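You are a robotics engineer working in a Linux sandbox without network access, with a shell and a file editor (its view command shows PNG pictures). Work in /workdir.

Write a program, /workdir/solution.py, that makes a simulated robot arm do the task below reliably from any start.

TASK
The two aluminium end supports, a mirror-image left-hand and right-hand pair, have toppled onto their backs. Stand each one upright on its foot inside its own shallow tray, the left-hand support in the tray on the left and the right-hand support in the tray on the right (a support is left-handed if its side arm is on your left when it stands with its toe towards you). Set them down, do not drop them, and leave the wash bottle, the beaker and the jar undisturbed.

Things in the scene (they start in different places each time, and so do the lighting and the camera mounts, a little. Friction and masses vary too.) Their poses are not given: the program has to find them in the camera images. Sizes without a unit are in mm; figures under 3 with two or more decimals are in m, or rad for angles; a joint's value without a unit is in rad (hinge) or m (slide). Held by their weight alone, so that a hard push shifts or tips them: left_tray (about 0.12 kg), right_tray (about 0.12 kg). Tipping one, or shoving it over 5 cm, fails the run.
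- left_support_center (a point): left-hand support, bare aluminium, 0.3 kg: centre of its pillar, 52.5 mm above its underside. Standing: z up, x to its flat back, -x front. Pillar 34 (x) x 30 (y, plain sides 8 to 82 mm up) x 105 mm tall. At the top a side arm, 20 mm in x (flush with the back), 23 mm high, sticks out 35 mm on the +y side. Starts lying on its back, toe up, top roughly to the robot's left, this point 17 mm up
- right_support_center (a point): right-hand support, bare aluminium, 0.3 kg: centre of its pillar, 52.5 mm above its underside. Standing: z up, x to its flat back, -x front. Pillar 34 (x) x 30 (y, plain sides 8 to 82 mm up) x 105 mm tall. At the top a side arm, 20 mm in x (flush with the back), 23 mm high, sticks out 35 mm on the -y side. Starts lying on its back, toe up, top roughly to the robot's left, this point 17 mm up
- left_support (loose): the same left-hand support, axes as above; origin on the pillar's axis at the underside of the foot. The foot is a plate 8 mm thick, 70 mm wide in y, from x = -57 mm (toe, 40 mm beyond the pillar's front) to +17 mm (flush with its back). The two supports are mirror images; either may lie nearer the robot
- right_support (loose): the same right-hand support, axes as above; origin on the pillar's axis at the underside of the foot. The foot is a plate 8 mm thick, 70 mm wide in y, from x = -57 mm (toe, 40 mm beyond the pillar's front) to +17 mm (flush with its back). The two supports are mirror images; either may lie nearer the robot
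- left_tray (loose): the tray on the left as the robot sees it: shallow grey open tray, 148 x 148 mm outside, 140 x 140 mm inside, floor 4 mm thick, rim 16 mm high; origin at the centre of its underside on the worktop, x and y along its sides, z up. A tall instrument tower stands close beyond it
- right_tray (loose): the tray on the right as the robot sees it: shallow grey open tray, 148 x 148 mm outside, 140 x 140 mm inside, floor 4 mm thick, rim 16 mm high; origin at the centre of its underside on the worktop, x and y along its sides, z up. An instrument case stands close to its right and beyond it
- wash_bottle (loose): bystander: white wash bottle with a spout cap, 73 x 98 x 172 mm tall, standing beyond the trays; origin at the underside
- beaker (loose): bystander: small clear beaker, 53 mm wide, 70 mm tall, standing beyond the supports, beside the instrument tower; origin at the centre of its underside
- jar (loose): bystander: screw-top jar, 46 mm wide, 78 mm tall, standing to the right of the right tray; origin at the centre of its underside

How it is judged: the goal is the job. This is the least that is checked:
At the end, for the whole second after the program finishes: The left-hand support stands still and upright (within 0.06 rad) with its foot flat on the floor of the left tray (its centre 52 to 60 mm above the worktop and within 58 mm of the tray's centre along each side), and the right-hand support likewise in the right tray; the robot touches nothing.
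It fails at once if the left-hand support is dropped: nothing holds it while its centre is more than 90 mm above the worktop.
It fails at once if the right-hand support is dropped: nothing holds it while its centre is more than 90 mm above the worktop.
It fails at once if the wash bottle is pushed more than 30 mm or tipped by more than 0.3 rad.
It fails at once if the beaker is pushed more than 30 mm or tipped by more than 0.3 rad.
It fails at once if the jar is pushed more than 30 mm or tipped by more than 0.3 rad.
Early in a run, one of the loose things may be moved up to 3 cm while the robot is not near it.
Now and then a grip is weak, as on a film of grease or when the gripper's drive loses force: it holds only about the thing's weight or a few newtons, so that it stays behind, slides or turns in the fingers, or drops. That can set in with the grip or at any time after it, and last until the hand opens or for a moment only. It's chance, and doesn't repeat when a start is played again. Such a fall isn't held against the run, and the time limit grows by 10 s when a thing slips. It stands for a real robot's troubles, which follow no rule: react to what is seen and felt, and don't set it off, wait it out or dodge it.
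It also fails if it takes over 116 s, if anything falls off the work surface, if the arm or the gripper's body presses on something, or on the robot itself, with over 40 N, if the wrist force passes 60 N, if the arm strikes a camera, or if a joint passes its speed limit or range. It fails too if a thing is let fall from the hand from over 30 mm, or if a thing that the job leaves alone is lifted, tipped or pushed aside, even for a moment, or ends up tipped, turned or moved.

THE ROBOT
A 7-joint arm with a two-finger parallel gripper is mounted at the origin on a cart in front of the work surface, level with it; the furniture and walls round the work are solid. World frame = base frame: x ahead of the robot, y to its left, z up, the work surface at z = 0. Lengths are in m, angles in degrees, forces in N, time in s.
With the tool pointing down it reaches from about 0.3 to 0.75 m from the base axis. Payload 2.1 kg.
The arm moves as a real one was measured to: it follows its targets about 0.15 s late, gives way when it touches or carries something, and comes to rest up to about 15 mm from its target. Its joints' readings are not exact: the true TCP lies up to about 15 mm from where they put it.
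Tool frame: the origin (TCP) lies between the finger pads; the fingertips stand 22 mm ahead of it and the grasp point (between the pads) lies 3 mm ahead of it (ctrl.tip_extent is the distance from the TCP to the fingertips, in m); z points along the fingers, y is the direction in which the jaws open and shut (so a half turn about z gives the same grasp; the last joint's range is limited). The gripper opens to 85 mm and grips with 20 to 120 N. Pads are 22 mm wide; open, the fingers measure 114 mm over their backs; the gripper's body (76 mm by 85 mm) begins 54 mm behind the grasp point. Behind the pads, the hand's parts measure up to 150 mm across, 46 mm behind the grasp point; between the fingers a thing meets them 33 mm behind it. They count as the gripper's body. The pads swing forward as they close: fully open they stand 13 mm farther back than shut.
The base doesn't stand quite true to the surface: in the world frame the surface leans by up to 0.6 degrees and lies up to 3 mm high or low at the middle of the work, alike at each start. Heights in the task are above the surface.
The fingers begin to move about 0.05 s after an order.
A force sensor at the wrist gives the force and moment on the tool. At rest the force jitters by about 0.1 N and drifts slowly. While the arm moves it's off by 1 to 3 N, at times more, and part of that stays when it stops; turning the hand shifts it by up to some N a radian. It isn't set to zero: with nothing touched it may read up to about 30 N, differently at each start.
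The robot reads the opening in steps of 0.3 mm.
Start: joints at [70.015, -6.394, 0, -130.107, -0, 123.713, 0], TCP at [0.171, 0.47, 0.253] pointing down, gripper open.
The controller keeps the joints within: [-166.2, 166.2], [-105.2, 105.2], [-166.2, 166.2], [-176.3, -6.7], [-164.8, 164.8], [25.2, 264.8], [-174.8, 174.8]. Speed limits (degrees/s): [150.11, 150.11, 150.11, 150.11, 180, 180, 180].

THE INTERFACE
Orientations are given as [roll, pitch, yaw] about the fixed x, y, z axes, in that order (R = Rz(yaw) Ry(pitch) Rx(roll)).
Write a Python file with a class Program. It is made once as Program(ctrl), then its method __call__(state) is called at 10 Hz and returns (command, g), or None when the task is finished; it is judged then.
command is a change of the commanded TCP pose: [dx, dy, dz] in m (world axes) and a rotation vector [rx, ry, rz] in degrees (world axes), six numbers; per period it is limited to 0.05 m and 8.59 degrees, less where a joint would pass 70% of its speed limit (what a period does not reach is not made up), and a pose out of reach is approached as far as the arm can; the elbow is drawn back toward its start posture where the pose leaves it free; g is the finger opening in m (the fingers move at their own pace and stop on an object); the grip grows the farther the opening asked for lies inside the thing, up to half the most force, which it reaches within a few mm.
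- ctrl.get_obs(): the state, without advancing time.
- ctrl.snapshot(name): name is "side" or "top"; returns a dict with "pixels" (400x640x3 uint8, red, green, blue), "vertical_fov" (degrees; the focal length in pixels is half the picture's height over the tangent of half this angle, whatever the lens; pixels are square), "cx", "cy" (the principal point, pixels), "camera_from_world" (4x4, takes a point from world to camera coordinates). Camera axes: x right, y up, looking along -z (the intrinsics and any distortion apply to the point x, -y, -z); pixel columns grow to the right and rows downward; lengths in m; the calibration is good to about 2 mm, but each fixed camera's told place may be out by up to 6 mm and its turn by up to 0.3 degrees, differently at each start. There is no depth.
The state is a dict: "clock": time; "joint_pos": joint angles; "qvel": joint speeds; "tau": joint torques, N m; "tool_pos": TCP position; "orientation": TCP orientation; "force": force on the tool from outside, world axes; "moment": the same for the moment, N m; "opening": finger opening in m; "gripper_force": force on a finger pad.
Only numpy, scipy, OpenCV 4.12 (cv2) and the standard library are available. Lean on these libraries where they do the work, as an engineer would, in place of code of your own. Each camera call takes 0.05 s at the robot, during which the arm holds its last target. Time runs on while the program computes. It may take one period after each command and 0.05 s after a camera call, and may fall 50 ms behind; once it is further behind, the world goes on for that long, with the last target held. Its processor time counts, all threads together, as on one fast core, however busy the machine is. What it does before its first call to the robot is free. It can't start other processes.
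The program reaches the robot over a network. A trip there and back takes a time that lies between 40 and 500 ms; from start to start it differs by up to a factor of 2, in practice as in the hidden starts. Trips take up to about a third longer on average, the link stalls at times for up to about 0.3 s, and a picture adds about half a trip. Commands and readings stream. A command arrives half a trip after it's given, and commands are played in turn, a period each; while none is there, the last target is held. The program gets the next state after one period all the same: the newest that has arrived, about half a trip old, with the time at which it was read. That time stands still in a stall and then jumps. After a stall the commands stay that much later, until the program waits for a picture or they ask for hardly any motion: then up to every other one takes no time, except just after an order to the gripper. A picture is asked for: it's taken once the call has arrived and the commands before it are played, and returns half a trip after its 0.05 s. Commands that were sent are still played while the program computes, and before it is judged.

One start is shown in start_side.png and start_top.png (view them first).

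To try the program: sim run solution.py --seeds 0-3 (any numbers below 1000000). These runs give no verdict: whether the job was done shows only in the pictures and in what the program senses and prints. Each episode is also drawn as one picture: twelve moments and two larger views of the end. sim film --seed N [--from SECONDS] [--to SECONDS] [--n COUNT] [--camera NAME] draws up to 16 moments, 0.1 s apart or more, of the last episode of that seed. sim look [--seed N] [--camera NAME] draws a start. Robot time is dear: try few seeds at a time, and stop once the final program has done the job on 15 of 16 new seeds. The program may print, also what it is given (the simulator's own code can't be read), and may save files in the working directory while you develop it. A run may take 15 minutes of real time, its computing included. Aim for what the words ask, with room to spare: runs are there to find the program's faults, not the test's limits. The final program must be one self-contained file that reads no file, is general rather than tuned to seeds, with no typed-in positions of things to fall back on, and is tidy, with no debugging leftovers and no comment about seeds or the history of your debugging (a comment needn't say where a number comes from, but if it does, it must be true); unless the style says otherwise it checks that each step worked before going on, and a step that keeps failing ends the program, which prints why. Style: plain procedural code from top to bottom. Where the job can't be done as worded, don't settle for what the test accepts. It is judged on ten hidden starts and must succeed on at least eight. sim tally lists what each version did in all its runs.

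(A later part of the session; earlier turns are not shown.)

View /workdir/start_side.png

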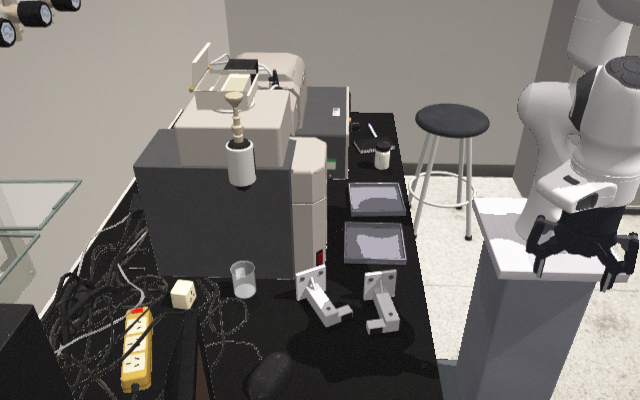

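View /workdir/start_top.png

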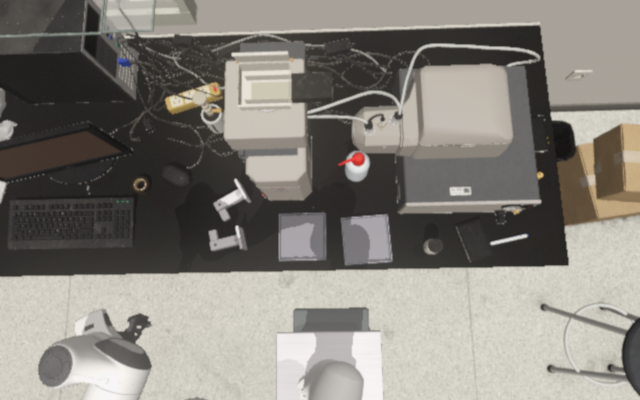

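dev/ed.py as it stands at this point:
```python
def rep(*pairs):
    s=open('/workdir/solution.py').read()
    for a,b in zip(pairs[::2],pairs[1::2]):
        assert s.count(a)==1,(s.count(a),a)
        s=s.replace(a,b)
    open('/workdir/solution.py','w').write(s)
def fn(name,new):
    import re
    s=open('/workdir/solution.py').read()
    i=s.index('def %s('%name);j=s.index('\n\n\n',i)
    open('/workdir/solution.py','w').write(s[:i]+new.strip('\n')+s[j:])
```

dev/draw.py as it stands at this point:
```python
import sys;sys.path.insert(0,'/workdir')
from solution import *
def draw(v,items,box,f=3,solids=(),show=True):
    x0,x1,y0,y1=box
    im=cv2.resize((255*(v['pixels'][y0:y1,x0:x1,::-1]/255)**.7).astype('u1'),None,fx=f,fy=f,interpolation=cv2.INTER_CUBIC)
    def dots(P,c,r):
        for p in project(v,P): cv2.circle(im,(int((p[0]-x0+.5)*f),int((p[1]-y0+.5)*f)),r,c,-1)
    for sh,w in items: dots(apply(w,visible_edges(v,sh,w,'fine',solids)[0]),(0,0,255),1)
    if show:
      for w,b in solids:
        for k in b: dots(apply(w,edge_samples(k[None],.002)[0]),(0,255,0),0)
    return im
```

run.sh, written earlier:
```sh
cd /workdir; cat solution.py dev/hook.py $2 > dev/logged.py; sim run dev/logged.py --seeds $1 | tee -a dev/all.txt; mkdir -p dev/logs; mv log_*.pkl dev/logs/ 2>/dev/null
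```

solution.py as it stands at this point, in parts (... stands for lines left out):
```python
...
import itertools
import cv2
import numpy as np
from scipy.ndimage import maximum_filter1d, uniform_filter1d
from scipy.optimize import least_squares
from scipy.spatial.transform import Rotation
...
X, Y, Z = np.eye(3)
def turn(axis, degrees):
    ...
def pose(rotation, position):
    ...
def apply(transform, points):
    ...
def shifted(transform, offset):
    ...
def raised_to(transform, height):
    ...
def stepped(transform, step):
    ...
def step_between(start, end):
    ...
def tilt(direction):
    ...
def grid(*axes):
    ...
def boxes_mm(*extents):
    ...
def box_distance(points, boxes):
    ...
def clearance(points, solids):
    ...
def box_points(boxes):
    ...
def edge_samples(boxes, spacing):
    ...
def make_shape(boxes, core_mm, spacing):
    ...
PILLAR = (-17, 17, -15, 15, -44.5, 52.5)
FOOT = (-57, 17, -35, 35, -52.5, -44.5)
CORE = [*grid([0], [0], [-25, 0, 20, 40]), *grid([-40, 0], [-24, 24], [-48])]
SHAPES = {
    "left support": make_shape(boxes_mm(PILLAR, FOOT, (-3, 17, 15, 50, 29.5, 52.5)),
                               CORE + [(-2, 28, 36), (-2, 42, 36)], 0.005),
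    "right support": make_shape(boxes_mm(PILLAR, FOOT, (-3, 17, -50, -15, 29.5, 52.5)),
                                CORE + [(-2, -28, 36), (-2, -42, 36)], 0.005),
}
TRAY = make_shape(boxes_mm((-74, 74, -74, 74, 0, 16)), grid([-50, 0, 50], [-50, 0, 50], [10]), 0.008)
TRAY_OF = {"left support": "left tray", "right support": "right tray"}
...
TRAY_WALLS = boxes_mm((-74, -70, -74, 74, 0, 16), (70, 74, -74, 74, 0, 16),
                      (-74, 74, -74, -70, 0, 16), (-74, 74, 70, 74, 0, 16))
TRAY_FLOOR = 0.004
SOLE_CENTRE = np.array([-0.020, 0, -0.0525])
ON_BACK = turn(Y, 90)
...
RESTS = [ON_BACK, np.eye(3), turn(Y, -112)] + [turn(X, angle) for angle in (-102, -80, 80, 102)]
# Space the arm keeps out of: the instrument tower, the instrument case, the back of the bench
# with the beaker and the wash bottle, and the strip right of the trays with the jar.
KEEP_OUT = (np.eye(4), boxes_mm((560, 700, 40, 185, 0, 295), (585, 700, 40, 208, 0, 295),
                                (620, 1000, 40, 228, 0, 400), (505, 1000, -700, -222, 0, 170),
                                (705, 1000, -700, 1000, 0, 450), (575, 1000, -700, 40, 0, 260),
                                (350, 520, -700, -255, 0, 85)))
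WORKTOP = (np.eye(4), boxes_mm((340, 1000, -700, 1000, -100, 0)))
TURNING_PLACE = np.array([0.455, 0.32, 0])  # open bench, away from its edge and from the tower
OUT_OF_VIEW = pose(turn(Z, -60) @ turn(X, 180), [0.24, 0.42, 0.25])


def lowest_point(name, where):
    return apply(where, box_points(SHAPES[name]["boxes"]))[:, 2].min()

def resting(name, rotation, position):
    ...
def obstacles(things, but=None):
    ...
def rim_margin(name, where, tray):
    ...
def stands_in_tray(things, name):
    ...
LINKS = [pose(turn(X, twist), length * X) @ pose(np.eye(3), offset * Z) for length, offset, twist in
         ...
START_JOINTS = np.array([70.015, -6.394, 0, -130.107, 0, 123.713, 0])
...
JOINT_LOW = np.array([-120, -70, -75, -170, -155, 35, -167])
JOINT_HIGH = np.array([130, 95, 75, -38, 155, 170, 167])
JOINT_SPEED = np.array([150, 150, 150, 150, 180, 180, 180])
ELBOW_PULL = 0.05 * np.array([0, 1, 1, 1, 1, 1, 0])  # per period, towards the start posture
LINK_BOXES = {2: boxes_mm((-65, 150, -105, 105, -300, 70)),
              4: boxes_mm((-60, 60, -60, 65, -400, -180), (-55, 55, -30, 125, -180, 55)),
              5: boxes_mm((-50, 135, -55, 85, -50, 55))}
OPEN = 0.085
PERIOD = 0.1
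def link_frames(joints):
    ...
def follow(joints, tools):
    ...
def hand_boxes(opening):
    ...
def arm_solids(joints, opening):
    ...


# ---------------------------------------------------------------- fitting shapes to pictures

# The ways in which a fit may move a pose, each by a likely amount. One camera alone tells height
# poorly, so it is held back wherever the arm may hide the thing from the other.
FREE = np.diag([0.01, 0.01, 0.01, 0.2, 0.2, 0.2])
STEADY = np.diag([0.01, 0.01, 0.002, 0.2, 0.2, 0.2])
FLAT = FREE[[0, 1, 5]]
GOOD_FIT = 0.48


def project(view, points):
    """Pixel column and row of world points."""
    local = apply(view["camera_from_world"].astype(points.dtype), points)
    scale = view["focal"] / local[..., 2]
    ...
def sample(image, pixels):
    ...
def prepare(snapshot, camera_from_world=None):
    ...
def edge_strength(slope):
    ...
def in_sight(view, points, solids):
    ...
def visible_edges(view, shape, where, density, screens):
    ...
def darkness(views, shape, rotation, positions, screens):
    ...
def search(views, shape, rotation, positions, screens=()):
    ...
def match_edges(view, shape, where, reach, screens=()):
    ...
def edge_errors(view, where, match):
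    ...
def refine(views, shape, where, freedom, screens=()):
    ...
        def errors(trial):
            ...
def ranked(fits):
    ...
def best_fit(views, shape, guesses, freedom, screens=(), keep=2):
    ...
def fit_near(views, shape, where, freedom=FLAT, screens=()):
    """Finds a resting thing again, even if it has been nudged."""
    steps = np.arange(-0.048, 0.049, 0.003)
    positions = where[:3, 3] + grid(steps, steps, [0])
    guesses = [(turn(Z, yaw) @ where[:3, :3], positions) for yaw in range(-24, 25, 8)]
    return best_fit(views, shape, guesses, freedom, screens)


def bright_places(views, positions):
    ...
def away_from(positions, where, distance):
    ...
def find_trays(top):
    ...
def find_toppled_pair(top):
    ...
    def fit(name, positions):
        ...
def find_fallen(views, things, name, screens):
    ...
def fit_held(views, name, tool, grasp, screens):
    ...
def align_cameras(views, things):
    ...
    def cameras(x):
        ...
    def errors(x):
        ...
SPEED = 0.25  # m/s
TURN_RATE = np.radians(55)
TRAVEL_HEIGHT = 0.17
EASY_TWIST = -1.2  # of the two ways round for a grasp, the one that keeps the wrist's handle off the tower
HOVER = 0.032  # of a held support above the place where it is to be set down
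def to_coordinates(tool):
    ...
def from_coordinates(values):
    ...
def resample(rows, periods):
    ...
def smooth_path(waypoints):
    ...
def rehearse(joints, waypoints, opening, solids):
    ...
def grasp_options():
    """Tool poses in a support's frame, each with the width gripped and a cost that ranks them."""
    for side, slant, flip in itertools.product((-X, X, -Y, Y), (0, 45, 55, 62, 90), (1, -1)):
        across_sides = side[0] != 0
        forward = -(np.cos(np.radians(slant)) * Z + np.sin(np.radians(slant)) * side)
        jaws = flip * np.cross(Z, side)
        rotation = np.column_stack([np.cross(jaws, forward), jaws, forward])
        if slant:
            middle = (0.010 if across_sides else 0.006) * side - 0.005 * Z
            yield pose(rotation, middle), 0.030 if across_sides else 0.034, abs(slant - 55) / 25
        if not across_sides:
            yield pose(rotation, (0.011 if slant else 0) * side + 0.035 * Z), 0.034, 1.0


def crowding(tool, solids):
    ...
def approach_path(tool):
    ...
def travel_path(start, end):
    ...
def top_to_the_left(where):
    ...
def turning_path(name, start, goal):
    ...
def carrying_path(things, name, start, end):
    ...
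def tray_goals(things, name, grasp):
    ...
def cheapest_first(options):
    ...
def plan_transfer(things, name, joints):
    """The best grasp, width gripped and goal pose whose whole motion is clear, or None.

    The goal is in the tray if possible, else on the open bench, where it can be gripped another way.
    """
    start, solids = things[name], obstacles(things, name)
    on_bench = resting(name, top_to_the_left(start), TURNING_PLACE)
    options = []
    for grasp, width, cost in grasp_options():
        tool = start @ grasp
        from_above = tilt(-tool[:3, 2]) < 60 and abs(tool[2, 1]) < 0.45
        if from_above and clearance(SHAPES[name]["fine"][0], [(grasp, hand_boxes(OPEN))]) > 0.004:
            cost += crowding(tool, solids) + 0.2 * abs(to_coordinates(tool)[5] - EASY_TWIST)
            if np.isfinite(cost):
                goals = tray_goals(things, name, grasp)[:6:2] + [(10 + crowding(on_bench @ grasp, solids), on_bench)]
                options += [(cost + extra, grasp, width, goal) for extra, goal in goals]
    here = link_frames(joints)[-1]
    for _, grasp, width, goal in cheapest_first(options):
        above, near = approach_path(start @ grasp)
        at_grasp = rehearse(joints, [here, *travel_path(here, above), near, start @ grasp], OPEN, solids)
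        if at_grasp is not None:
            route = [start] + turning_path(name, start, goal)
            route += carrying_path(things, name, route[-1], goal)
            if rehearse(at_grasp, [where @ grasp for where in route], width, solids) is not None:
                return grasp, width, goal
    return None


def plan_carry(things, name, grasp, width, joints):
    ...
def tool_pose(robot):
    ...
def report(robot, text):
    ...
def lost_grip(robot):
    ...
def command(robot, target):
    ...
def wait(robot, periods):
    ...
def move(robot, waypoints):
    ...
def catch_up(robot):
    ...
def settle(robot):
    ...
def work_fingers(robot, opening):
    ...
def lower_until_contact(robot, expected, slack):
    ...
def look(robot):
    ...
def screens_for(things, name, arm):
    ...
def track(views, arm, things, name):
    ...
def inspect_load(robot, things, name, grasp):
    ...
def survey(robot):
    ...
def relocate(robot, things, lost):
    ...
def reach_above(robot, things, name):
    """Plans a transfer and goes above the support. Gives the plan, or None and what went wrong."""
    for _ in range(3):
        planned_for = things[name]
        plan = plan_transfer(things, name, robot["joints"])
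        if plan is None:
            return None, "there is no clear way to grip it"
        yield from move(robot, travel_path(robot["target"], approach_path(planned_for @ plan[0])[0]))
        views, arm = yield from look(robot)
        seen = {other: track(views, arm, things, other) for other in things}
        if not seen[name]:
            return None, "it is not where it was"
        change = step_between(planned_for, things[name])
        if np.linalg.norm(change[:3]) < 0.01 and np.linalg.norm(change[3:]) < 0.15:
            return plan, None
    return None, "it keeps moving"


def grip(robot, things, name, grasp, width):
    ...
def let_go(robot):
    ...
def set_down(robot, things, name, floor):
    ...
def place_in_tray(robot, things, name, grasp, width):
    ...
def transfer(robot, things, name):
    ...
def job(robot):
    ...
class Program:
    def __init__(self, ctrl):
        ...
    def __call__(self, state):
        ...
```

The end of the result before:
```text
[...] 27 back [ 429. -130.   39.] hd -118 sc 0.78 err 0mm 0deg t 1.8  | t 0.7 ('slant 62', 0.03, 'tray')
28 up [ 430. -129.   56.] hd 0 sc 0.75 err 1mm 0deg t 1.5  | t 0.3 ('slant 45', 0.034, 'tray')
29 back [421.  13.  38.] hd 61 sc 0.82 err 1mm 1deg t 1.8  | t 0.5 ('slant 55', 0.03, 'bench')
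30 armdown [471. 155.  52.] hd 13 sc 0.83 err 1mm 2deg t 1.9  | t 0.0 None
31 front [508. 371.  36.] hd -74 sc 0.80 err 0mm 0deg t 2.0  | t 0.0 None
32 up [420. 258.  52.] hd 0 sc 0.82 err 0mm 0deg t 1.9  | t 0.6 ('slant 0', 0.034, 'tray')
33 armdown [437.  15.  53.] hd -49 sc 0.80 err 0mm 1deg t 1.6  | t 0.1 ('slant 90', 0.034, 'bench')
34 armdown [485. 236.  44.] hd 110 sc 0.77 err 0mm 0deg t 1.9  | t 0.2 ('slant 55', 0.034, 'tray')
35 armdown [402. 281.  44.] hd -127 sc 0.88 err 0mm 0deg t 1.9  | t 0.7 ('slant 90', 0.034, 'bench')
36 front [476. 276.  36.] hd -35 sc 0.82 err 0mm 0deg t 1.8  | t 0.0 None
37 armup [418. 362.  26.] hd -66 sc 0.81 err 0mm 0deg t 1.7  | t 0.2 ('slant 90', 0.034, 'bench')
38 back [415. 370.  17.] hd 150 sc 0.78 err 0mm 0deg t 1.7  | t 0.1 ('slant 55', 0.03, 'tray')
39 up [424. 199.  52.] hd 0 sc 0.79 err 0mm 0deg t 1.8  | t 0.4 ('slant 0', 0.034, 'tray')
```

```bash
cd /workdir/dev; python3 - <<'E'
from ed import *
rep('''    return best_fit(views, shape, guesses, freedom, screens)


def bright_places''','''    moved = best_fit(views, shape, guesses, freedom, screens)
    unmoved = refine(views, shape, where, freedom, screens)
    return moved if moved[0] > unmoved[0] + 0.03 else unmoved


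def bright_places''',
'''for other in things}
        if not seen''','''for other in things
                if other not in TRAY_OF or not stands_in_tray(things, other)}
        if not seen''',
'[0.455, 0.32, 0]','[0.447, 0.32, 0]',
'STEADY = np.diag([0.01, 0.01, 0.002,','STEADY = np.diag([0.01, 0.01, 0.003,',
'GOOD_FIT = 0.48','GOOD_FIT = 0.52',
'''    on_bench = resting(name, top_to_the_left(start), TURNING_PLACE)
''','''    spots = [resting(name, top_to_the_left(start), TURNING_PLACE + offset)
             for offset in grid([0, -0.03], [0, 0.07, 0.14], [0])]
''',
'''                goals = tray_goals(things, name, grasp)[:6:2] + [(10 + crowding(on_bench @ grasp, solids), on_bench)]
''','''                on_bench = cheapest_first((10 + crowding(spot @ grasp, solids), spot) for spot in spots)
                goals = tray_goals(things, name, grasp)[:6:2] + on_bench[:1]
''',
'(0, 45, 55, 62, 90)','(0, 45, 55, 62, 75, 90)',
'''            middle = (0.010 if across_sides else 0.006) * side - 0.005 * Z
''','''            middle = (0.010 if across_sides else 0.006) * side + (0.005 if slant > 70 else -0.005) * Z
''')
E
cd ..; bash dev/run.sh 3,5-11
```

```text
seed 3: ran (44.68 s, 3.51 s of it while the program computed)
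  peaks (forces smoothed over 0.04 s; joint_speed as a share of its limit): {'wrist_N': 8.29, 'joint_speed': 0.54}
  printed:
       [0.0] plan right support [405.8 291.8  17. ] tilt 90.0 yaw 98 0.21s ('slant 45', 0.03, '[ 458.2 -101.6   56.5] tilt 0.0 yaw 60')
    log_169158.pkl
       [8.1] lower exp 26.1 got 22.2
       [13.6] held 0.76 [445.5 311.7 111.3] tilt 4.4 yaw 89 dev [-2.9  4.  -0.2 -0.5  1.3 -2. ] q [  17.   12.    7. -136.   74.  142. -130.] gf 62
       [16.9] held 0.73 [ 460.  -103.3   88.3] tilt 1.0 yaw 57 dev [ 3.2 -4.1 -0.7 -0.7 -0.7 -1.8] q [ -21.   14.  -10. -140.   68.  126. -148.] gf 62
       [19.3] lower exp 30.8 got 27.3
     21.0 s: right support: set down
       [21.9] near 0.81 sup [548.9 303.8  16.3] tilt 89.9 yaw 113 moved [-20.1   0.5   0.1]
       [21.9] near 0.74 sup [460.8 -96.7  56.7] tilt 0.6 yaw 60 moved [ 0.7  6.6 -4.3]
       [21.9] plan left support [548.9 303.8  16.3] tilt 89.9 yaw 113 0.17s ('slant 45', 0.03, '[432.8  90.6  56.5] tilt 0.0 yaw 80')
       [35.6] held 0.74 [444.6 317.8 105.1] tilt 4.5 yaw 89 dev [-3.4  2.4 -0.9 -0.9  1.1  0.6] q [  16.   14.    9. -136.   75.  142.   51.] gf 62
       [38.2] held 0.73 [434.9  83.6  85.8] tilt 0.7 yaw 72 dev [ 1.1 -5.5 -2.5 -0.5 -0.2  1.5] q [  -2.    6.   -4. -151.   82.  135.   32.] gf 62
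       [40.4] lower exp 29.1 got 27.5
     42.1 s: left support: set down
       [43.0] near 0.73 sup [433.6  86.8  55.7] tilt 0.7 yaw 72 moved [-1.4  3.1 -2.7]
     43.0 s: both supports are seen standing in their trays
       END left support [433.6  86.8  55.7] tilt 0.7 yaw 72 margin 20
       END right support [460.6 -96.6  56.7] tilt 1.2 yaw 59 margin 15
seed 5: ran (50.35 s, 3.54 s of it while the program computed)
  peaks (forces smoothed over 0.04 s; joint_speed as a share of its limit): {'wrist_N': 10.14, 'joint_speed': 0.53}
  printed:
       [0.0] plan left support [424.5 328.2  17. ] tilt 90.0 yaw 93 0.18s ('slant 55', 0.03, '[436.1 103.   56.5] tilt 0.0 yaw 80')
    log_151142.pkl
       [6.3] near 0.86 tray [451.9  69.3   0. ] tilt 0.0 yaw -2 moved [ 19.3 -14.    0. ]
       [10.0] lower exp 25.0 got 22.5
       [15.5] held 0.82 [442.3 310.4 103.9] tilt 4.9 yaw 88 dev [-3.3  2.1 -3.9 -0.4  0.4 -1.4] q [  11.   15.    9. -137.   83.  135.   40.] gf 59
       [18.3] held 0.80 [461.4  92.5  90.4] tilt 1.4 yaw 80 dev [ 3.4  0.8 -1.   0.4 -0.3  1.3] q [ -11.   16.   -1. -140.   73.  119.   27.] gf 59
       [21.1] lower exp 32.4 got 34.0
     22.9 s: left support: set down
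       [24.0] near 0.78 sup [459.4  97.5  55.8] tilt 0.1 yaw 80 moved [-2.   5.1 -0.6]
       [24.0] plan right support [577.  286.8  16.2] tilt 90.1 yaw 100 0.21s ('slant 45', 0.03, '[ 445.  -109.2   56.5] tilt 0.0 yaw 70')
       [39.2] held 0.80 [443.4 319.5 107.2] tilt 4.5 yaw 88 dev [-4.1  1.9 -1.9 -1.7  0.9 -1.7] q [  15.   14.   10. -136.   75.  142. -131.] gf 62
       [43.5] held 0.77 [ 444.4 -109.7   85.8] tilt 0.7 yaw 58 dev [ 1.3 -3.9 -4.  -1.3 -0.6 -2.4] q [ -21.   14.  -13. -139.   66.  121. -149.] gf 62
       [45.8] lower exp 28.5 got 25.2
     47.6 s: right support: set down
       [48.7] near 0.76 sup [ 446.8 -105.2   56.5] tilt 0.9 yaw 60 moved [ 2.4  4.6 -4. ]
     48.7 s: both supports are seen standing in their trays
       END left support [459.4  98.4  55.8] tilt 0.3 yaw 80 margin 19
       END right support [ 446.8 -105.2   56.5] tilt 0.9 yaw 60 margin 15
seed 6: ran (50.52 s, 3.66 s of it while the program computed)
  peaks (forces smoothed over 0.04 s; joint_speed as a share of its limit): {'wrist_N': 11.42, 'joint_speed': 0.53}
  printed:
       [0.0] plan left support [415.8 302.2  17. ] tilt 90.0 yaw 106 0.18s ('slant 55', 0.03, '[434.   81.9  56.5] tilt 0.0 yaw 80')
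    log_129679.pkl
       [9.6] lower exp 25.5 got 24.3
       [15.4] held 0.83 [443.5 311.7 102.4] tilt 4.2 yaw 88 dev [-2.3  2.4 -4.1  0.2 -0.6 -0.3] q [  12.   15.    9. -137.   84.  135.   40.] gf 60
       [18.1] held 0.80 [439.5  84.6  90.8] tilt 1.2 yaw 80 dev [ 3.1  0.1 -0.2  0.3 -0.1  0.9] q [ -11.   13.   -3. -144.   73.  120.   27.] gf 60
       [21.0] lower exp 33.1 got 31.5
     22.9 s: left support: set down
       [24.0] near 0.80 sup [437.4  90.   55.6] tilt 0.2 yaw 82 moved [-2.1  5.4 -3.7]
       [24.0] plan right support [608.4 324.1  16.2] tilt 90.2 yaw 104 0.21s ('slant 45', 0.03, '[477.7 -96.6  56.5] tilt 0.0 yaw 50')
       [36.9] held 0.80 [444.1 320.5 105. ] tilt 4.4 yaw 89 dev [-2.9  3.3 -1.8 -1.5  1.  -2.4] q [  16.   14.    9. -135.   74.  142.   49.] gf 60
       [41.1] held 0.71 [ 471.1 -100.2   80.3] tilt 1.2 yaw 45 dev [-2.9 -3.4 -4.9  0.6 -1.6  4.6] q [ -12.   10.  -14. -146.   88.  136.   34.] gf 60
       [43.0] held 0.76 [482.5 -98.2  88.1] tilt 1.7 yaw 50 dev [ 1.  -0.7 -1.1  0.   0.4 -0.5] q [ -17.   10.   -8. -144.   83.  135.   34.] gf 61
       [45.8] lower exp 30.0 got 30.4
     47.7 s: right support: set down
       [48.9] near 0.75 sup [481.7 -92.5  55.1] tilt 0.5 yaw 47 moved [-0.8  5.6 -2.7]
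     48.9 s: both supports are seen standing in their trays
       END left support [437.5  90.1  55.6] tilt 0.4 yaw 81 margin 23
       END right support [481.7 -92.5  55.1] tilt 0.5 yaw 47 margin 15
seed 7: ran (48.33 s, 3.3 s of it while the program computed)
  peaks (forces smoothed over 0.04 s; joint_speed as a share of its limit): {'wrist_N': 11.89, 'joint_speed': 0.52}
  printed:
       [0.0] plan right support [406.1 337.9  17. ] tilt 90.0 yaw 122 0.18s ('slant 45', 0.03, '[ 451.1 -105.3   56.5] tilt 0.0 yaw 70')
    log_68217.pkl
       [6.0] near 0.85 tray [ 467.3 -115.9    0. ] tilt 0.0 yaw 7 moved [23.   8.1  0. ]
       [9.8] lower exp 26.5 got 24.3
       [16.7] held 0.78 [439.4 316.  107.7] tilt 4.4 yaw 89 dev [-2.8  2.3 -1.4 -0.   0.6  0.4] q [  20.   12.    5. -137.   75.  143.   52.] gf 63
       [20.2] held 0.74 [ 474.2 -100.2   84.5] tilt 2.2 yaw 50 dev [ 1.4 -1.9 -4.5  1.  -2.1 -0.5] q [ -16.   11.  -11. -143.   78.  133.   36.] gf 63
       [22.6] lower exp 25.6 got 24.8
     24.4 s: right support: set down
       [25.5] near 0.76 sup [480.1 -94.7  55.8] tilt 0.8 yaw 48 moved [ 5.9  5.5 -3.9]
       [25.5] plan left support [587.2 343.2  16.1] tilt 90.2 yaw 100 0.18s ('slant 45', 0.03, '[448.7  92.1  56.5] tilt 0.0 yaw 80')
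       [38.4] held 0.77 [442.3 319.1 105.1] tilt 4.5 yaw 88 dev [-1.2  6.2 -1.3 -1.3  1.6 -2.6] q [  16.   13.    8. -136.   75.  142.   48.] gf 62
       [41.1] held 0.74 [448.1  83.   82.4] tilt 1.0 yaw 72 dev [-1.  -7.7 -6.1 -0.9 -0.2  1.5] q [  -2.    8.   -4. -148.   79.  134.   32.] gf 62
       [43.4] lower exp 25.6 got 23.3
     45.4 s: left support: set down
       [46.7] near 0.77 sup [448.5  88.9  55.8] tilt 0.9 yaw 73 moved [ 0.4  5.9 -3.3]
     46.7 s: both supports are seen standing in their trays
       END left support [448.5  88.9  55.8] tilt 0.9 yaw 73 margin 23
       END right support [479.9 -95.3  55.3] tilt 1.7 yaw 50 margin 15
seed 8: ran (52.48 s, 4.06 s of it while the program computed)
  peaks (forces smoothed over 0.04 s; joint_speed as a share of its limit): {'wrist_N': 10.8, 'joint_speed': 0.52}
  printed:
       [0.0] plan left support [394.9 340.   17. ] tilt 90.0 yaw 120 0.17s ('slant 55', 0.03, '[445.7  84.5  56.5] tilt 0.0 yaw 80')
    log_46511.pkl
       [6.3] near 0.80 sup [411.5 344.7  16.9] tilt 90.0 yaw 120 moved [16.6  4.7 -0.1]
       [6.3] plan left support [411.5 344.7  16.9] tilt 90.0 yaw 120 0.17s ('slant 55', 0.03, '[445.7  84.5  56.5] tilt 0.0 yaw 80')
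       [12.1] lower exp 25.4 got 23.6
       [19.0] held 0.80 [436.1 305.9 106.6] tilt 5.5 yaw 89 dev [-4.1 -6.  -1.1 -0.6  0.7 -0.3] q [  14.   14.    6. -137.   84.  135.   40.] gf 61
       [21.8] held 0.78 [450.9  86.9  90.9] tilt 2.6 yaw 79 dev [ 3.8  0.4  0.5  1.5 -0.8 -0. ] q [  -9.   15.   -3. -142.   75.  120.   26.] gf 61
       [24.5] lower exp 31.6 got 30.7
     26.3 s: left support: set down
       [27.6] near 0.79 sup [450.3  93.5  57.7] tilt 0.6 yaw 80 moved [-0.6  6.6 -2.6]
       [27.6] plan right support [600.5 300.   16. ] tilt 90.4 yaw 105 0.21s ('slant 45', 0.03, '[433.9 -97.1  56.5] tilt 0.0 yaw 80')
       [40.9] held 0.78 [442.8 311.8 106.3] tilt 5.0 yaw 89 dev [-4.8 -6.6 -0.9 -2.1  1.3 -1.5] q [  15.   14.    9. -135.   75.  142.   49.] gf 61
       [45.2] held 0.76 [ 440.3 -103.    83.9] tilt 1.2 yaw 50 dev [ 2.9 -3.4 -1.3  0.6 -1.7 -0.1] q [ -15.   10.  -15. -146.   78.  130.   31.] gf 61
       [47.8] lower exp 26.1 got 23.5
     49.6 s: right support: set down
       [50.8] near 0.76 sup [446.2 -98.5  55.7] tilt 0.6 yaw 47 moved [ 5.9  4.5 -4.7]
     50.8 s: both supports are seen standing in their trays
       END left support [450.6  93.8  55.7] tilt 0.4 yaw 80 margin 20
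       END right support [446.2 -98.5  55.7] tilt 0.6 yaw 47 margin 17
seed 9: ran (66.7 s, 6.32 s of it while the program computed)
  peaks (forces smoothed over 0.04 s; joint_speed as a share of its limit): {'wrist_N': 12.91, 'joint_speed': 0.52}
  printed:
       [0.0] plan right support [428.2 327.6  17. ] tilt 90.0 yaw 97 0.19s ('slant 45', 0.03, '[ 474.5 -101.4   56.5] tilt 0.0 yaw 50')
    log_811550.pkl
       [6.5] near 0.85 tray [439.7 113.9   0. ] tilt 0.0 yaw 1 moved [-13.5  19.6   0. ]
       [10.1] lower exp 25.1 got 22.1
     16.2 s: right support: it slipped from the fingers
       [18.9] fallen 0.82 [431.  327.9  17.1] tilt 90.4 yaw 94
       [18.9] plan right support [431.  327.9  17.1] tilt 90.4 yaw 94 0.20s ('slant 55', 0.03, '[ 477.  -103.8   56.5] tilt 0.0 yaw 40')
       [30.9] held 0.80 [448.  321.1 104.1] tilt 5.3 yaw 88 dev [ 1.5  8.8 -4.2 -0.1  1.2 -2.6] q [  11.   15.   10. -136.   82.  135.   41.] gf 59
       [34.6] held 0.75 [473.7 -95.3  86.2] tilt 2.3 yaw 41 dev [ 0.8  3.2 -3.5  0.4 -2.2  1. ] q [ -23.   12.   -9. -147.   90.  126.   26.] gf 59
       [36.7] held 0.75 [ 481.1 -101.    90.3] tilt 2.3 yaw 40 dev [ 0.4 -0.  -0.1 -0.2  0.4 -0.6] q [ -27.   12.   -6. -146.   90.  127.   26.] gf 59
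       [39.5] lower exp 31.1 got 32.3
     41.3 s: right support: set down
       [42.5] plan left support [564.8 303.4  15.7] tilt 89.1 yaw 118 0.18s ('slant 55', 0.03, '[443.3 133.8  56.5] tilt 0.0 yaw 80')
       [56.2] held 0.79 [445.1 320.9 100.2] tilt 3.4 yaw 89 dev [ 1.2  5.1 -6.3 -0.5  0.8 -1.6] q [  10.   16.   11. -136.   84.  134.   38.] gf 61
       [59.1] held 0.79 [451.1 136.8  88. ] tilt 1.4 yaw 81 dev [ 2.3  0.3 -3.   0.5 -0.6  2.2] q [  -6.   13.    0. -144.   79.  123.   26.] gf 61
       [61.9] lower exp 29.9 got 30.8
     63.8 s: left support: set down
       [65.0] near 0.81 sup [443.6 140.3  55.9] tilt 0.6 yaw 82 moved [-7.5  3.5 -1.3]
     65.0 s: both supports are seen standing in their trays
       END left support [443.6 140.3  55.9] tilt 0.6 yaw 82 margin 22
       END right support [480.  -98.8  55.6] tilt 0.3 yaw 38 margin 14
seed 10: ran (45.48 s, 3.5 s of it while the program computed)
  peaks (forces smoothed over 0.04 s; joint_speed as a share of its limit): {'wrist_N': 9.56, 'joint_speed': 0.53}
  printed:
       [0.0] plan left support [436.5 295.9  17. ] tilt 90.0 yaw 98 0.19s ('slant 55', 0.03, '[466.5 115.3  56.5] tilt 0.0 yaw 80')
    log_37431.pkl
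       [5.7] near 0.85 tray [441.2 -98.9   0. ] tilt 0.0 yaw -5 moved [-14.   10.1   0. ]
       [9.3] lower exp 25.4 got 23.0
       [14.6] held 0.78 [442.6 314.8 100.2] tilt 4.3 yaw 88 dev [-2.7  7.2 -5.9  0.4  0.  -0.6] q [  11.   15.    9. -137.   83.  135.   40.] gf 61
       [16.9] held 0.78 [471.4 117.6  89.2] tilt 1.4 yaw 79 dev [ 2.4 -0.2 -1.8  0.5 -0.2  0.3] q [  -8.   15.   -0. -140.   76.  122.   29.] gf 61
       [19.6] lower exp 31.2 got 30.0
     21.3 s: left support: set down
       [22.1] near 0.80 sup [468.7 122.8  57.8] tilt 0.5 yaw 81 moved [-2.7  5.2 -1.4]
       [22.1] plan right support [576.1 283.5  16.2] tilt 89.4 yaw 122 0.20s ('slant 55', 0.03, '[454.1 -83.6  56.5] tilt 0.0 yaw 50')
       [34.6] held 0.81 [444.8 320.7 101.4] tilt 3.1 yaw 89 dev [-2.6  4.1 -7.5  0.8  0.4 -1. ] q [  10.   16.   10. -136.   83.  134.   40.] gf 62
       [38.6] held 0.70 [451.3 -79.6  85.7] tilt 0.4 yaw 53 dev [-0.4  0.8 -1.6 -0.2 -0.7  2.5] q [ -20.   12.  -12. -146.   82.  123.   27.] gf 62
       [41.3] lower exp 28.7 got 26.4
     43.0 s: right support: set down
       [43.8] near 0.74 sup [454.1 -74.5  57.6] tilt 0.7 yaw 50 moved [ 2.8  5.  -1.7]
     43.8 s: both supports are seen standing in their trays
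       END left support [468.7 122.8  58.1] tilt 0.5 yaw 81 margin 20
       END right support [454.1 -74.5  57.6] tilt 0.7 yaw 50 margin 11
seed 11: ran (62.76 s, 7.06 s of it while the program computed)
  peaks (forces smoothed over 0.04 s; joint_speed as a share of its limit): {'wrist_N': 9.72, 'joint_speed': 0.53}
  printed:
       [0.0] plan left support [411.9 313.   17. ] tilt 90.0 yaw 94 0.18s ('slant 55', 0.03, '[454.1  92.6  56.5] tilt 0.0 yaw 80')
    log_580667.pkl
       [6.1] near 0.83 sup [417.5 292.   16.9] tilt 90.4 yaw 93 moved [  5.6 -21.   -0.1]
       [6.1] plan left support [417.5 292.   16.9] tilt 90.4 yaw 93 0.17s ('slant 55', 0.03, '[454.1  92.5  56.5] tilt 0.0 yaw 80')
       [11.4] lower exp 24.7 got 22.4
     17.0 s: left support: it slipped from the fingers
       [19.2] fallen 0.83 [444.  334.5  16.6] tilt 90.3 yaw 104
       [19.2] plan left support [444.  334.5  16.6] tilt 90.3 yaw 104 0.19s ('slant 55', 0.03, '[454.2  92.6  56.5] tilt 0.0 yaw 80')
       [30.4] held 0.80 [446.4 315.8 110.4] tilt 4.7 yaw 87 dev [-1.4  1.8 -0.   0.5  1.4 -3. ] q [  11.   15.    9. -136.   82.  135.   41.] gf 61
       [32.9] held 0.78 [460.2  96.9  94. ] tilt 2.4 yaw 79 dev [ 3.9  2.5  2.3  1.5 -0.5 -0. ] q [ -10.   16.   -1. -140.   73.  120.   26.] gf 62
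       [35.6] lower exp 34.9 got 32.0
     37.3 s: left support: set down
       [38.1] near 0.80 sup [459.  102.3  59.6] tilt 0.5 yaw 80 moved [-1.2  5.4 -2.4]
       [38.1] plan right support [584.6 344.9  15.5] tilt 90.5 yaw 97 0.18s ('slant 45', 0.03, '[ 443.8 -121.1   56.5] tilt 0.0 yaw 70')
       [50.0] held 0.78 [441.2 311.3 104.6] tilt 2.9 yaw 87 dev [-2.3 -1.6 -1.7  0.3  1.1 -3.3] q [  16.   13.    8. -136.   75.  142.   48.] gf 61
       [54.4] held 0.78 [ 446.5 -116.5   88.9] tilt 2.4 yaw 62 dev [ 4.4  0.6 -1.5  0.1 -0.4  1. ] q [ -21.   14.  -13. -138.   63.  122.   32.] gf 61
       [56.1] held 0.78 [ 447.9 -120.7   91.9] tilt 1.3 yaw 68 dev [ 1.1  0.4  0.5 -0.5 -0.2 -0.6] q [ -27.   15.   -7. -136.   56.  122.   32.] gf 61
       [58.6] lower exp 34.6 got 32.2
     60.3 s: right support: set down
     61.1 s: both supports are seen standing in their trays
       END left support [458.8 102.4  59.5] tilt 0.3 yaw 80 margin 17
       END right support [ 448.  -119.4   58.2] tilt 0.9 yaw 68 margin 19
seed 3 drawn, picture: /workdir/pics/film_25_3.png
seed 5 drawn, picture: /workdir/pics/film_25_5.png
seed 6 drawn, picture: /workdir/pics/film_25_6.png
seed 7 drawn, picture: /workdir/pics/film_25_7.png
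seed 8 drawn, picture: /workdir/pics/film_25_8.png
seed 9 drawn, picture: /workdir/pics/film_25_9.png
seed 10 drawn, picture: /workdir/pics/film_25_10.png
seed 11 drawn, picture: /workdir/pics/film_25_11.png
8 run
```

```bash
cd /workdir; cat > dev/a3.py <<'E'
from draw import *
import pickle,sys
np.set_printoptions(precision=1,suppress=True,linewidth=200)
L=pickle.load(open('dev/logs/log_%s.pkl'%sys.argv[1],'rb'))
for s,T,g in L['t'][::int(sys.argv[4])]:
    if float(sys.argv[2])<s['clock']<float(sys.argv[3]): print('%.1f'%s['clock'],s['tool_pos']*1e3,T[:3,3]*1e3,s['force'],g,'%.1f %.0f'%(s['opening']*1e3,s['gripper_force']))
E
python3 dev/a3.py 811550 9.5 15.5 2; echo; python3 dev/a3.py 580667 11 16.5 2;echo; python3 dev/a3.py 580667 35 38 1; sim film --seed 11 --from 13 --to 17 --n 12 --camera top; sim tally
```

View /workdir/pics/film_25_9.png

```text
9.5 [427.5 319.   26.7] [428.5 322.6   8.7] [-4.3 -1.8 -3.7] 0.085 85.1 0
9.7 [427.3 318.7  22.9] [428.5 322.6   4.7] [-4.4 -1.5 -3.4] 0.085 85.1 0
9.9 [427.2 318.4  19.2] [428.5 322.6   0.7] [-4.2 -1.4 -3.3] 0.085 85.1 0
10.1 [427.1 318.3  17.8] [428.5 322.6   2. ] [-5.1 -0.3  0.7] 0.085 85.1 2
10.3 [427.  318.4  17.5] [428.5 322.6  15.4] [-4.7 -0.   3.2] 0.085 85.1 3
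10.5 [426.9 318.5  17.3] [428.5 322.6  28.7] [-4.6 -0.2  4.8] 0.085 85.1 4
10.7 [427.  318.7  17.5] [428.5 322.6  32.1] [-5.6 -2.9  1.1] 0.085 85.1 2
10.9 [428.  320.2  19.9] [428.5 322.6  32.1] [-3.9 -2.  -4.3] 0.085 85.1 0
11.1 [431.3 325.2  29.8] [428.5 322.6  32.1] [-4.5 -1.5 -2.7] 0.085 85.1 0
11.3 [431.8 326.   32.1] [428.5 322.6  32.1] [-4.  -1.7 -3.8] 0 85.1 0
11.5 [431.1 325.   31.5] [428.5 322.6  32.1] [-4.2 -1.7 -3.5] 0 85.1 0
11.7 [431.1 325.   31.5] [428.5 322.6  32.1] [-4.3 -1.7 -3.7] 0 62.4 0
11.9 [431.5 324.9  31.7] [428.5 322.6  32.1] [-3.3 -2.2 -2.6] 0 32.9 1
12.1 [431.4 324.6  32. ] [428.5 322.6  36.8] [-4.1 -1.4 -4.4] 0 29.2 65
12.3 [431.3 324.5  32. ] [429.6 322.1  57.7] [-4.  -1.3 -4.8] 0 29.8 14
12.5 [431.3 324.5  32. ] [436.5 319.2  81.3] [-3.9 -1.3 -4.6] 0 29.8 14
12.7 [431.6 324.9  36.5] [443.8 315.7  92.6] [-4.3 -1.9 -6.4] 0 29.8 12
12.9 [435.  323.6  63.2] [447.1 313.4  94.5] [-3.6 -1.9 -3.5] 0 24.1 0
13.1 [447.  319.7  90.4] [447.1 312.8  95.4] [-5.  -1.8 -2.6] 0 0.0 0
13.3 [455.  312.4 100.1] [447.1 312.8  95.4] [-4.2 -1.7 -2.9] 0 0.0 0
14.4 [450.1 308.4 101.3] [450.1 308.4 101.4] [-4.1 -1.6 -3.7] 0.085 0.0 0
14.6 [450.1 308.4 101.3] [450.1 308.4 101.4] [-4.  -1.6 -3.8] 0.085 0.0 0
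14.8 [450.1 308.4 101.3] [450.1 308.4 101.4] [-4.1 -1.6 -3.5] 0.085 28.1 0
15.0 [449.8 308.5 101. ] [450.1 308.4 101.4] [-4.  -1.4 -3.5] 0.085 58.0 0
15.2 [449.5 308.6 100.5] [450.1 310.5 105.1] [-4.1 -1.5 -3.4] 0.085 84.4 0
15.4 [449.1 308.8 100. ] [450.1 319.6 124.4] [-4.2 -1.5 -3.7] 0.085 85.1 0

11.1 [412.3 281.2  20.8] [417.9 287.    6.7] [-4.1  4.2 -3.6] 0.085 85.1 0
11.3 [412.1 281.   17. ] [417.9 287.    2.7] [-4.4  5.5  3.3] 0.085 85.1 4
11.5 [412.1 281.   16.9] [417.9 287.   11.2] [-5.6  5.4  1.9] 0.085 85.1 3
11.7 [412.  281.1  16.8] [417.9 287.   22.6] [-5.6  5.7  3.7] 0.085 85.1 4
11.9 [412.2 281.3  17.1] [417.9 287.   31.1] [-5.6  3.5 -1.4] 0.085 85.1 1
12.1 [414.5 282.9  20.7] [417.9 287.   31.1] [-3.9  4.  -3.4] 0.085 85.1 0
12.3 [417.9 286.9  29.1] [417.9 287.   31.1] [-3.6  3.7 -3.2] 0.085 85.1 0
12.5 [418.  287.1  30. ] [417.9 287.   31.1] [-4.2  3.9 -3.5] 0 85.1 0
12.7 [417.7 286.8  29.8] [417.9 287.   31.1] [-3.7  4.1 -3.8] 0 84.4 0
12.9 [417.7 286.8  29.8] [417.9 287.   31.1] [-3.9  4.1 -3.5] 0 57.3 0
13.1 [418.2 286.5  30.4] [417.9 287.   31.1] [-3.9  5.2 -5.2] 0 29.2 60
13.3 [417.9 286.1  30.2] [417.9 287.   45.2] [-3.8  4.  -2.9] 0 29.2 61
13.5 [417.9 286.1  30.3] [424.7 293.5  68.5] [-4.1  3.9 -4.9] 0 29.2 60
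13.7 [419.1 287.5  36.8] [436.1 304.2  88.3] [-4.3  3.8 -7.1] 0 29.2 60
13.9 [425.2 292.5  63.2] [446.  313.   92.8] [-3.3  3.2 -6.1] 0 29.2 60
14.1 [438.4 302.9  87.7] [447.2 313.1  94.6] [-4.6  5.3 -4.5] 0 29.5 22
14.3 [448.7 305.4  96.1] [447.2 312.   96.5] [-3.3  4.9 -3.4] 0 9.5 0
14.5 [456.5 306.   93.6] [447.2 312.   96.5] [-3.3  3.6 -3.3] 0 0.0 0
14.7 [455.  301.9  94.7] [446.7 304.9  99.3] [-4.   4.3 -2.9] 0.085 0.0 0
15.4 [447.  304.6  99.4] [446.7 304.9  99.3] [-3.6  3.8 -2.8] 0.085 2.4 0
15.6 [447.  304.6  99.3] [446.7 304.9  99.3] [-3.7  3.8 -2.7] 0.085 30.8 0
15.8 [446.8 304.8  99.2] [446.7 304.9  99.3] [-3.6  3.5 -2.8] 0.085 60.3 0
16.0 [446.7 305.   99.1] [446.8 305.5 103.6] [-3.4  3.7 -2.7] 0.085 84.8 0
16.2 [446.5 305.1  99. ] [447.2 308.2 125.1] [-3.6  3.6 -3. ] 0.085 85.1 0
16.4 [446.8 306.4 101.1] [447.6 311.2 163.9] [-4.2  3.9 -3.6] 0.085 85.1 0

35.0 [452.5  85.4  59.9] [456.2  82.6  46.6] [-3.8  2.3 -5.2] 0 29.2 62
35.1 [452.4  85.4  58. ] [456.2  82.6  44.6] [-3.9  2.8 -5.1] 0 29.2 62
35.2 [452.4  85.3  56. ] [456.2  82.6  42.6] [-4.   2.9 -5.1] 0 29.2 62
35.3 [452.5  85.5  54.5] [456.2  82.6  40.6] [-5.1  1.5  0.7] 0 29.2 62
35.4 [453.2  85.5  54.8] [456.2  82.6  38.6] [-4.5  2.  -2.3] 0 29.2 62
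35.5 [453.3  85.6  54.6] [456.2  82.6  36.6] [-4.9  1.4  1.1] 0 29.2 62
35.6 [453.4  85.5  54.6] [456.2  82.6  41.6] [-5.3  1.6  2.7] 0 29.2 62
35.7 [453.5  85.5  54.5] [456.2  82.6  41.6] [-5.7  1.4  4.8] 0.085 29.2 63
35.8 [453.7  85.6  54.5] [456.2  82.6  41.6] [-5.9  0.9  6.9] 0.085 29.2 63
35.9 [454.   85.6  54.7] [456.2  82.6  41.6] [-4.6  2.   1.8] 0.085 29.8 32
36.0 [453.9  85.5  52.9] [456.2  82.6  41.6] [-4.   1.8 -2.6] 0.085 43.7 0
36.1 [453.3  86.3  50.7] [456.2  82.6  41.6] [-4.   1.7 -3.1] 0.085 58.3 0
36.2 [453.6  86.6  49.7] [456.2  82.6  41.6] [-4.   2.1 -2.9] 0.085 72.5 0
36.3 [454.1  86.5  49.7] [455.7  79.1  44.1] [-3.9  2.2 -2.9] 0.085 84.4 0
36.4 [454.5  86.3  50. ] [454.5  72.   49. ] [-4.   2.3 -3. ] 0.085 85.1 0
36.5 [454.8  86.2  50.2] [453.2  63.9  57.7] [-3.9  2.3 -2.9] 0.085 85.1 0
36.6 [454.9  85.9  50.3] [451.9  55.8  70.7] [-4.   2.4 -3.2] 0.085 85.1 0
36.7 [454.9  82.5  50.2] [450.5  47.7  88.1] [-3.8  2.7 -2.4] 0.085 85.1 0
36.8 [455.7  75.   50.7] [449.8  43.1 107.3] [-3.6  1.7 -4.2] 0.085 85.1 0
36.9 [457.   65.7  54. ] [449.6  42.  124.1] [-4.3  1.6 -4.2] 0.085 85.1 0
37.0 [459.2  56.5  64.7] [449.6  42.  137.1] [-4.4  1.6 -5.1] 0.085 85.1 0
37.1 [461.8  48.2  82.2] [449.6  42.  145.8] [-3.7  1.4 -4.4] 0.085 85.1 0
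37.2 [463.7  42.5 103.4] [449.6  42.  150.1] [-3.9  1.3 -2.5] 0.085 85.1 0
37.3 [463.5  41.1 123.2] [449.6  42.  150.1] [-3.6  2.2 -2.4] 0.085 85.1 0
37.4 [461.8  42.2 138.4] [449.6  42.  150.1] [-3.8  2.3 -1.8] 0.085 85.1 0
37.5 [459.6  42.8 148.5] [449.6  42.  150.1] [-4.5  2.  -2.7] 0.085 85.1 0
37.6 [458.2  43.  152. ] [455.6  44.  155.1] [-3.7  2.5 -2.1] 0.085 85.1 0
picture: /workdir/pics/part_0_11.png
version 1, dev/grab.py: 12 runs, on seeds 0-11; peak wrist force 0 N, highest fall 0 mm, largest shift of a thing to be left alone 0 mm
version 2, dev/ex1.py: 1 runs, on seeds 0; peak wrist force 11 N, highest fall 0 mm, largest shift of a thing to be left alone 0 mm
version 3, dev/logged.py: 4 runs, on seeds 1-4; peak wrist force 13 N, highest fall 1 mm, largest shift of a thing to be left alone 0 mm
version 4, dev/logged.py: 8 runs, on seeds 3,5-11; peak wrist force 13 N, highest fall 26 mm, largest shift of a thing to be left alone 0 mm
The program as it stands hasn't run.
```

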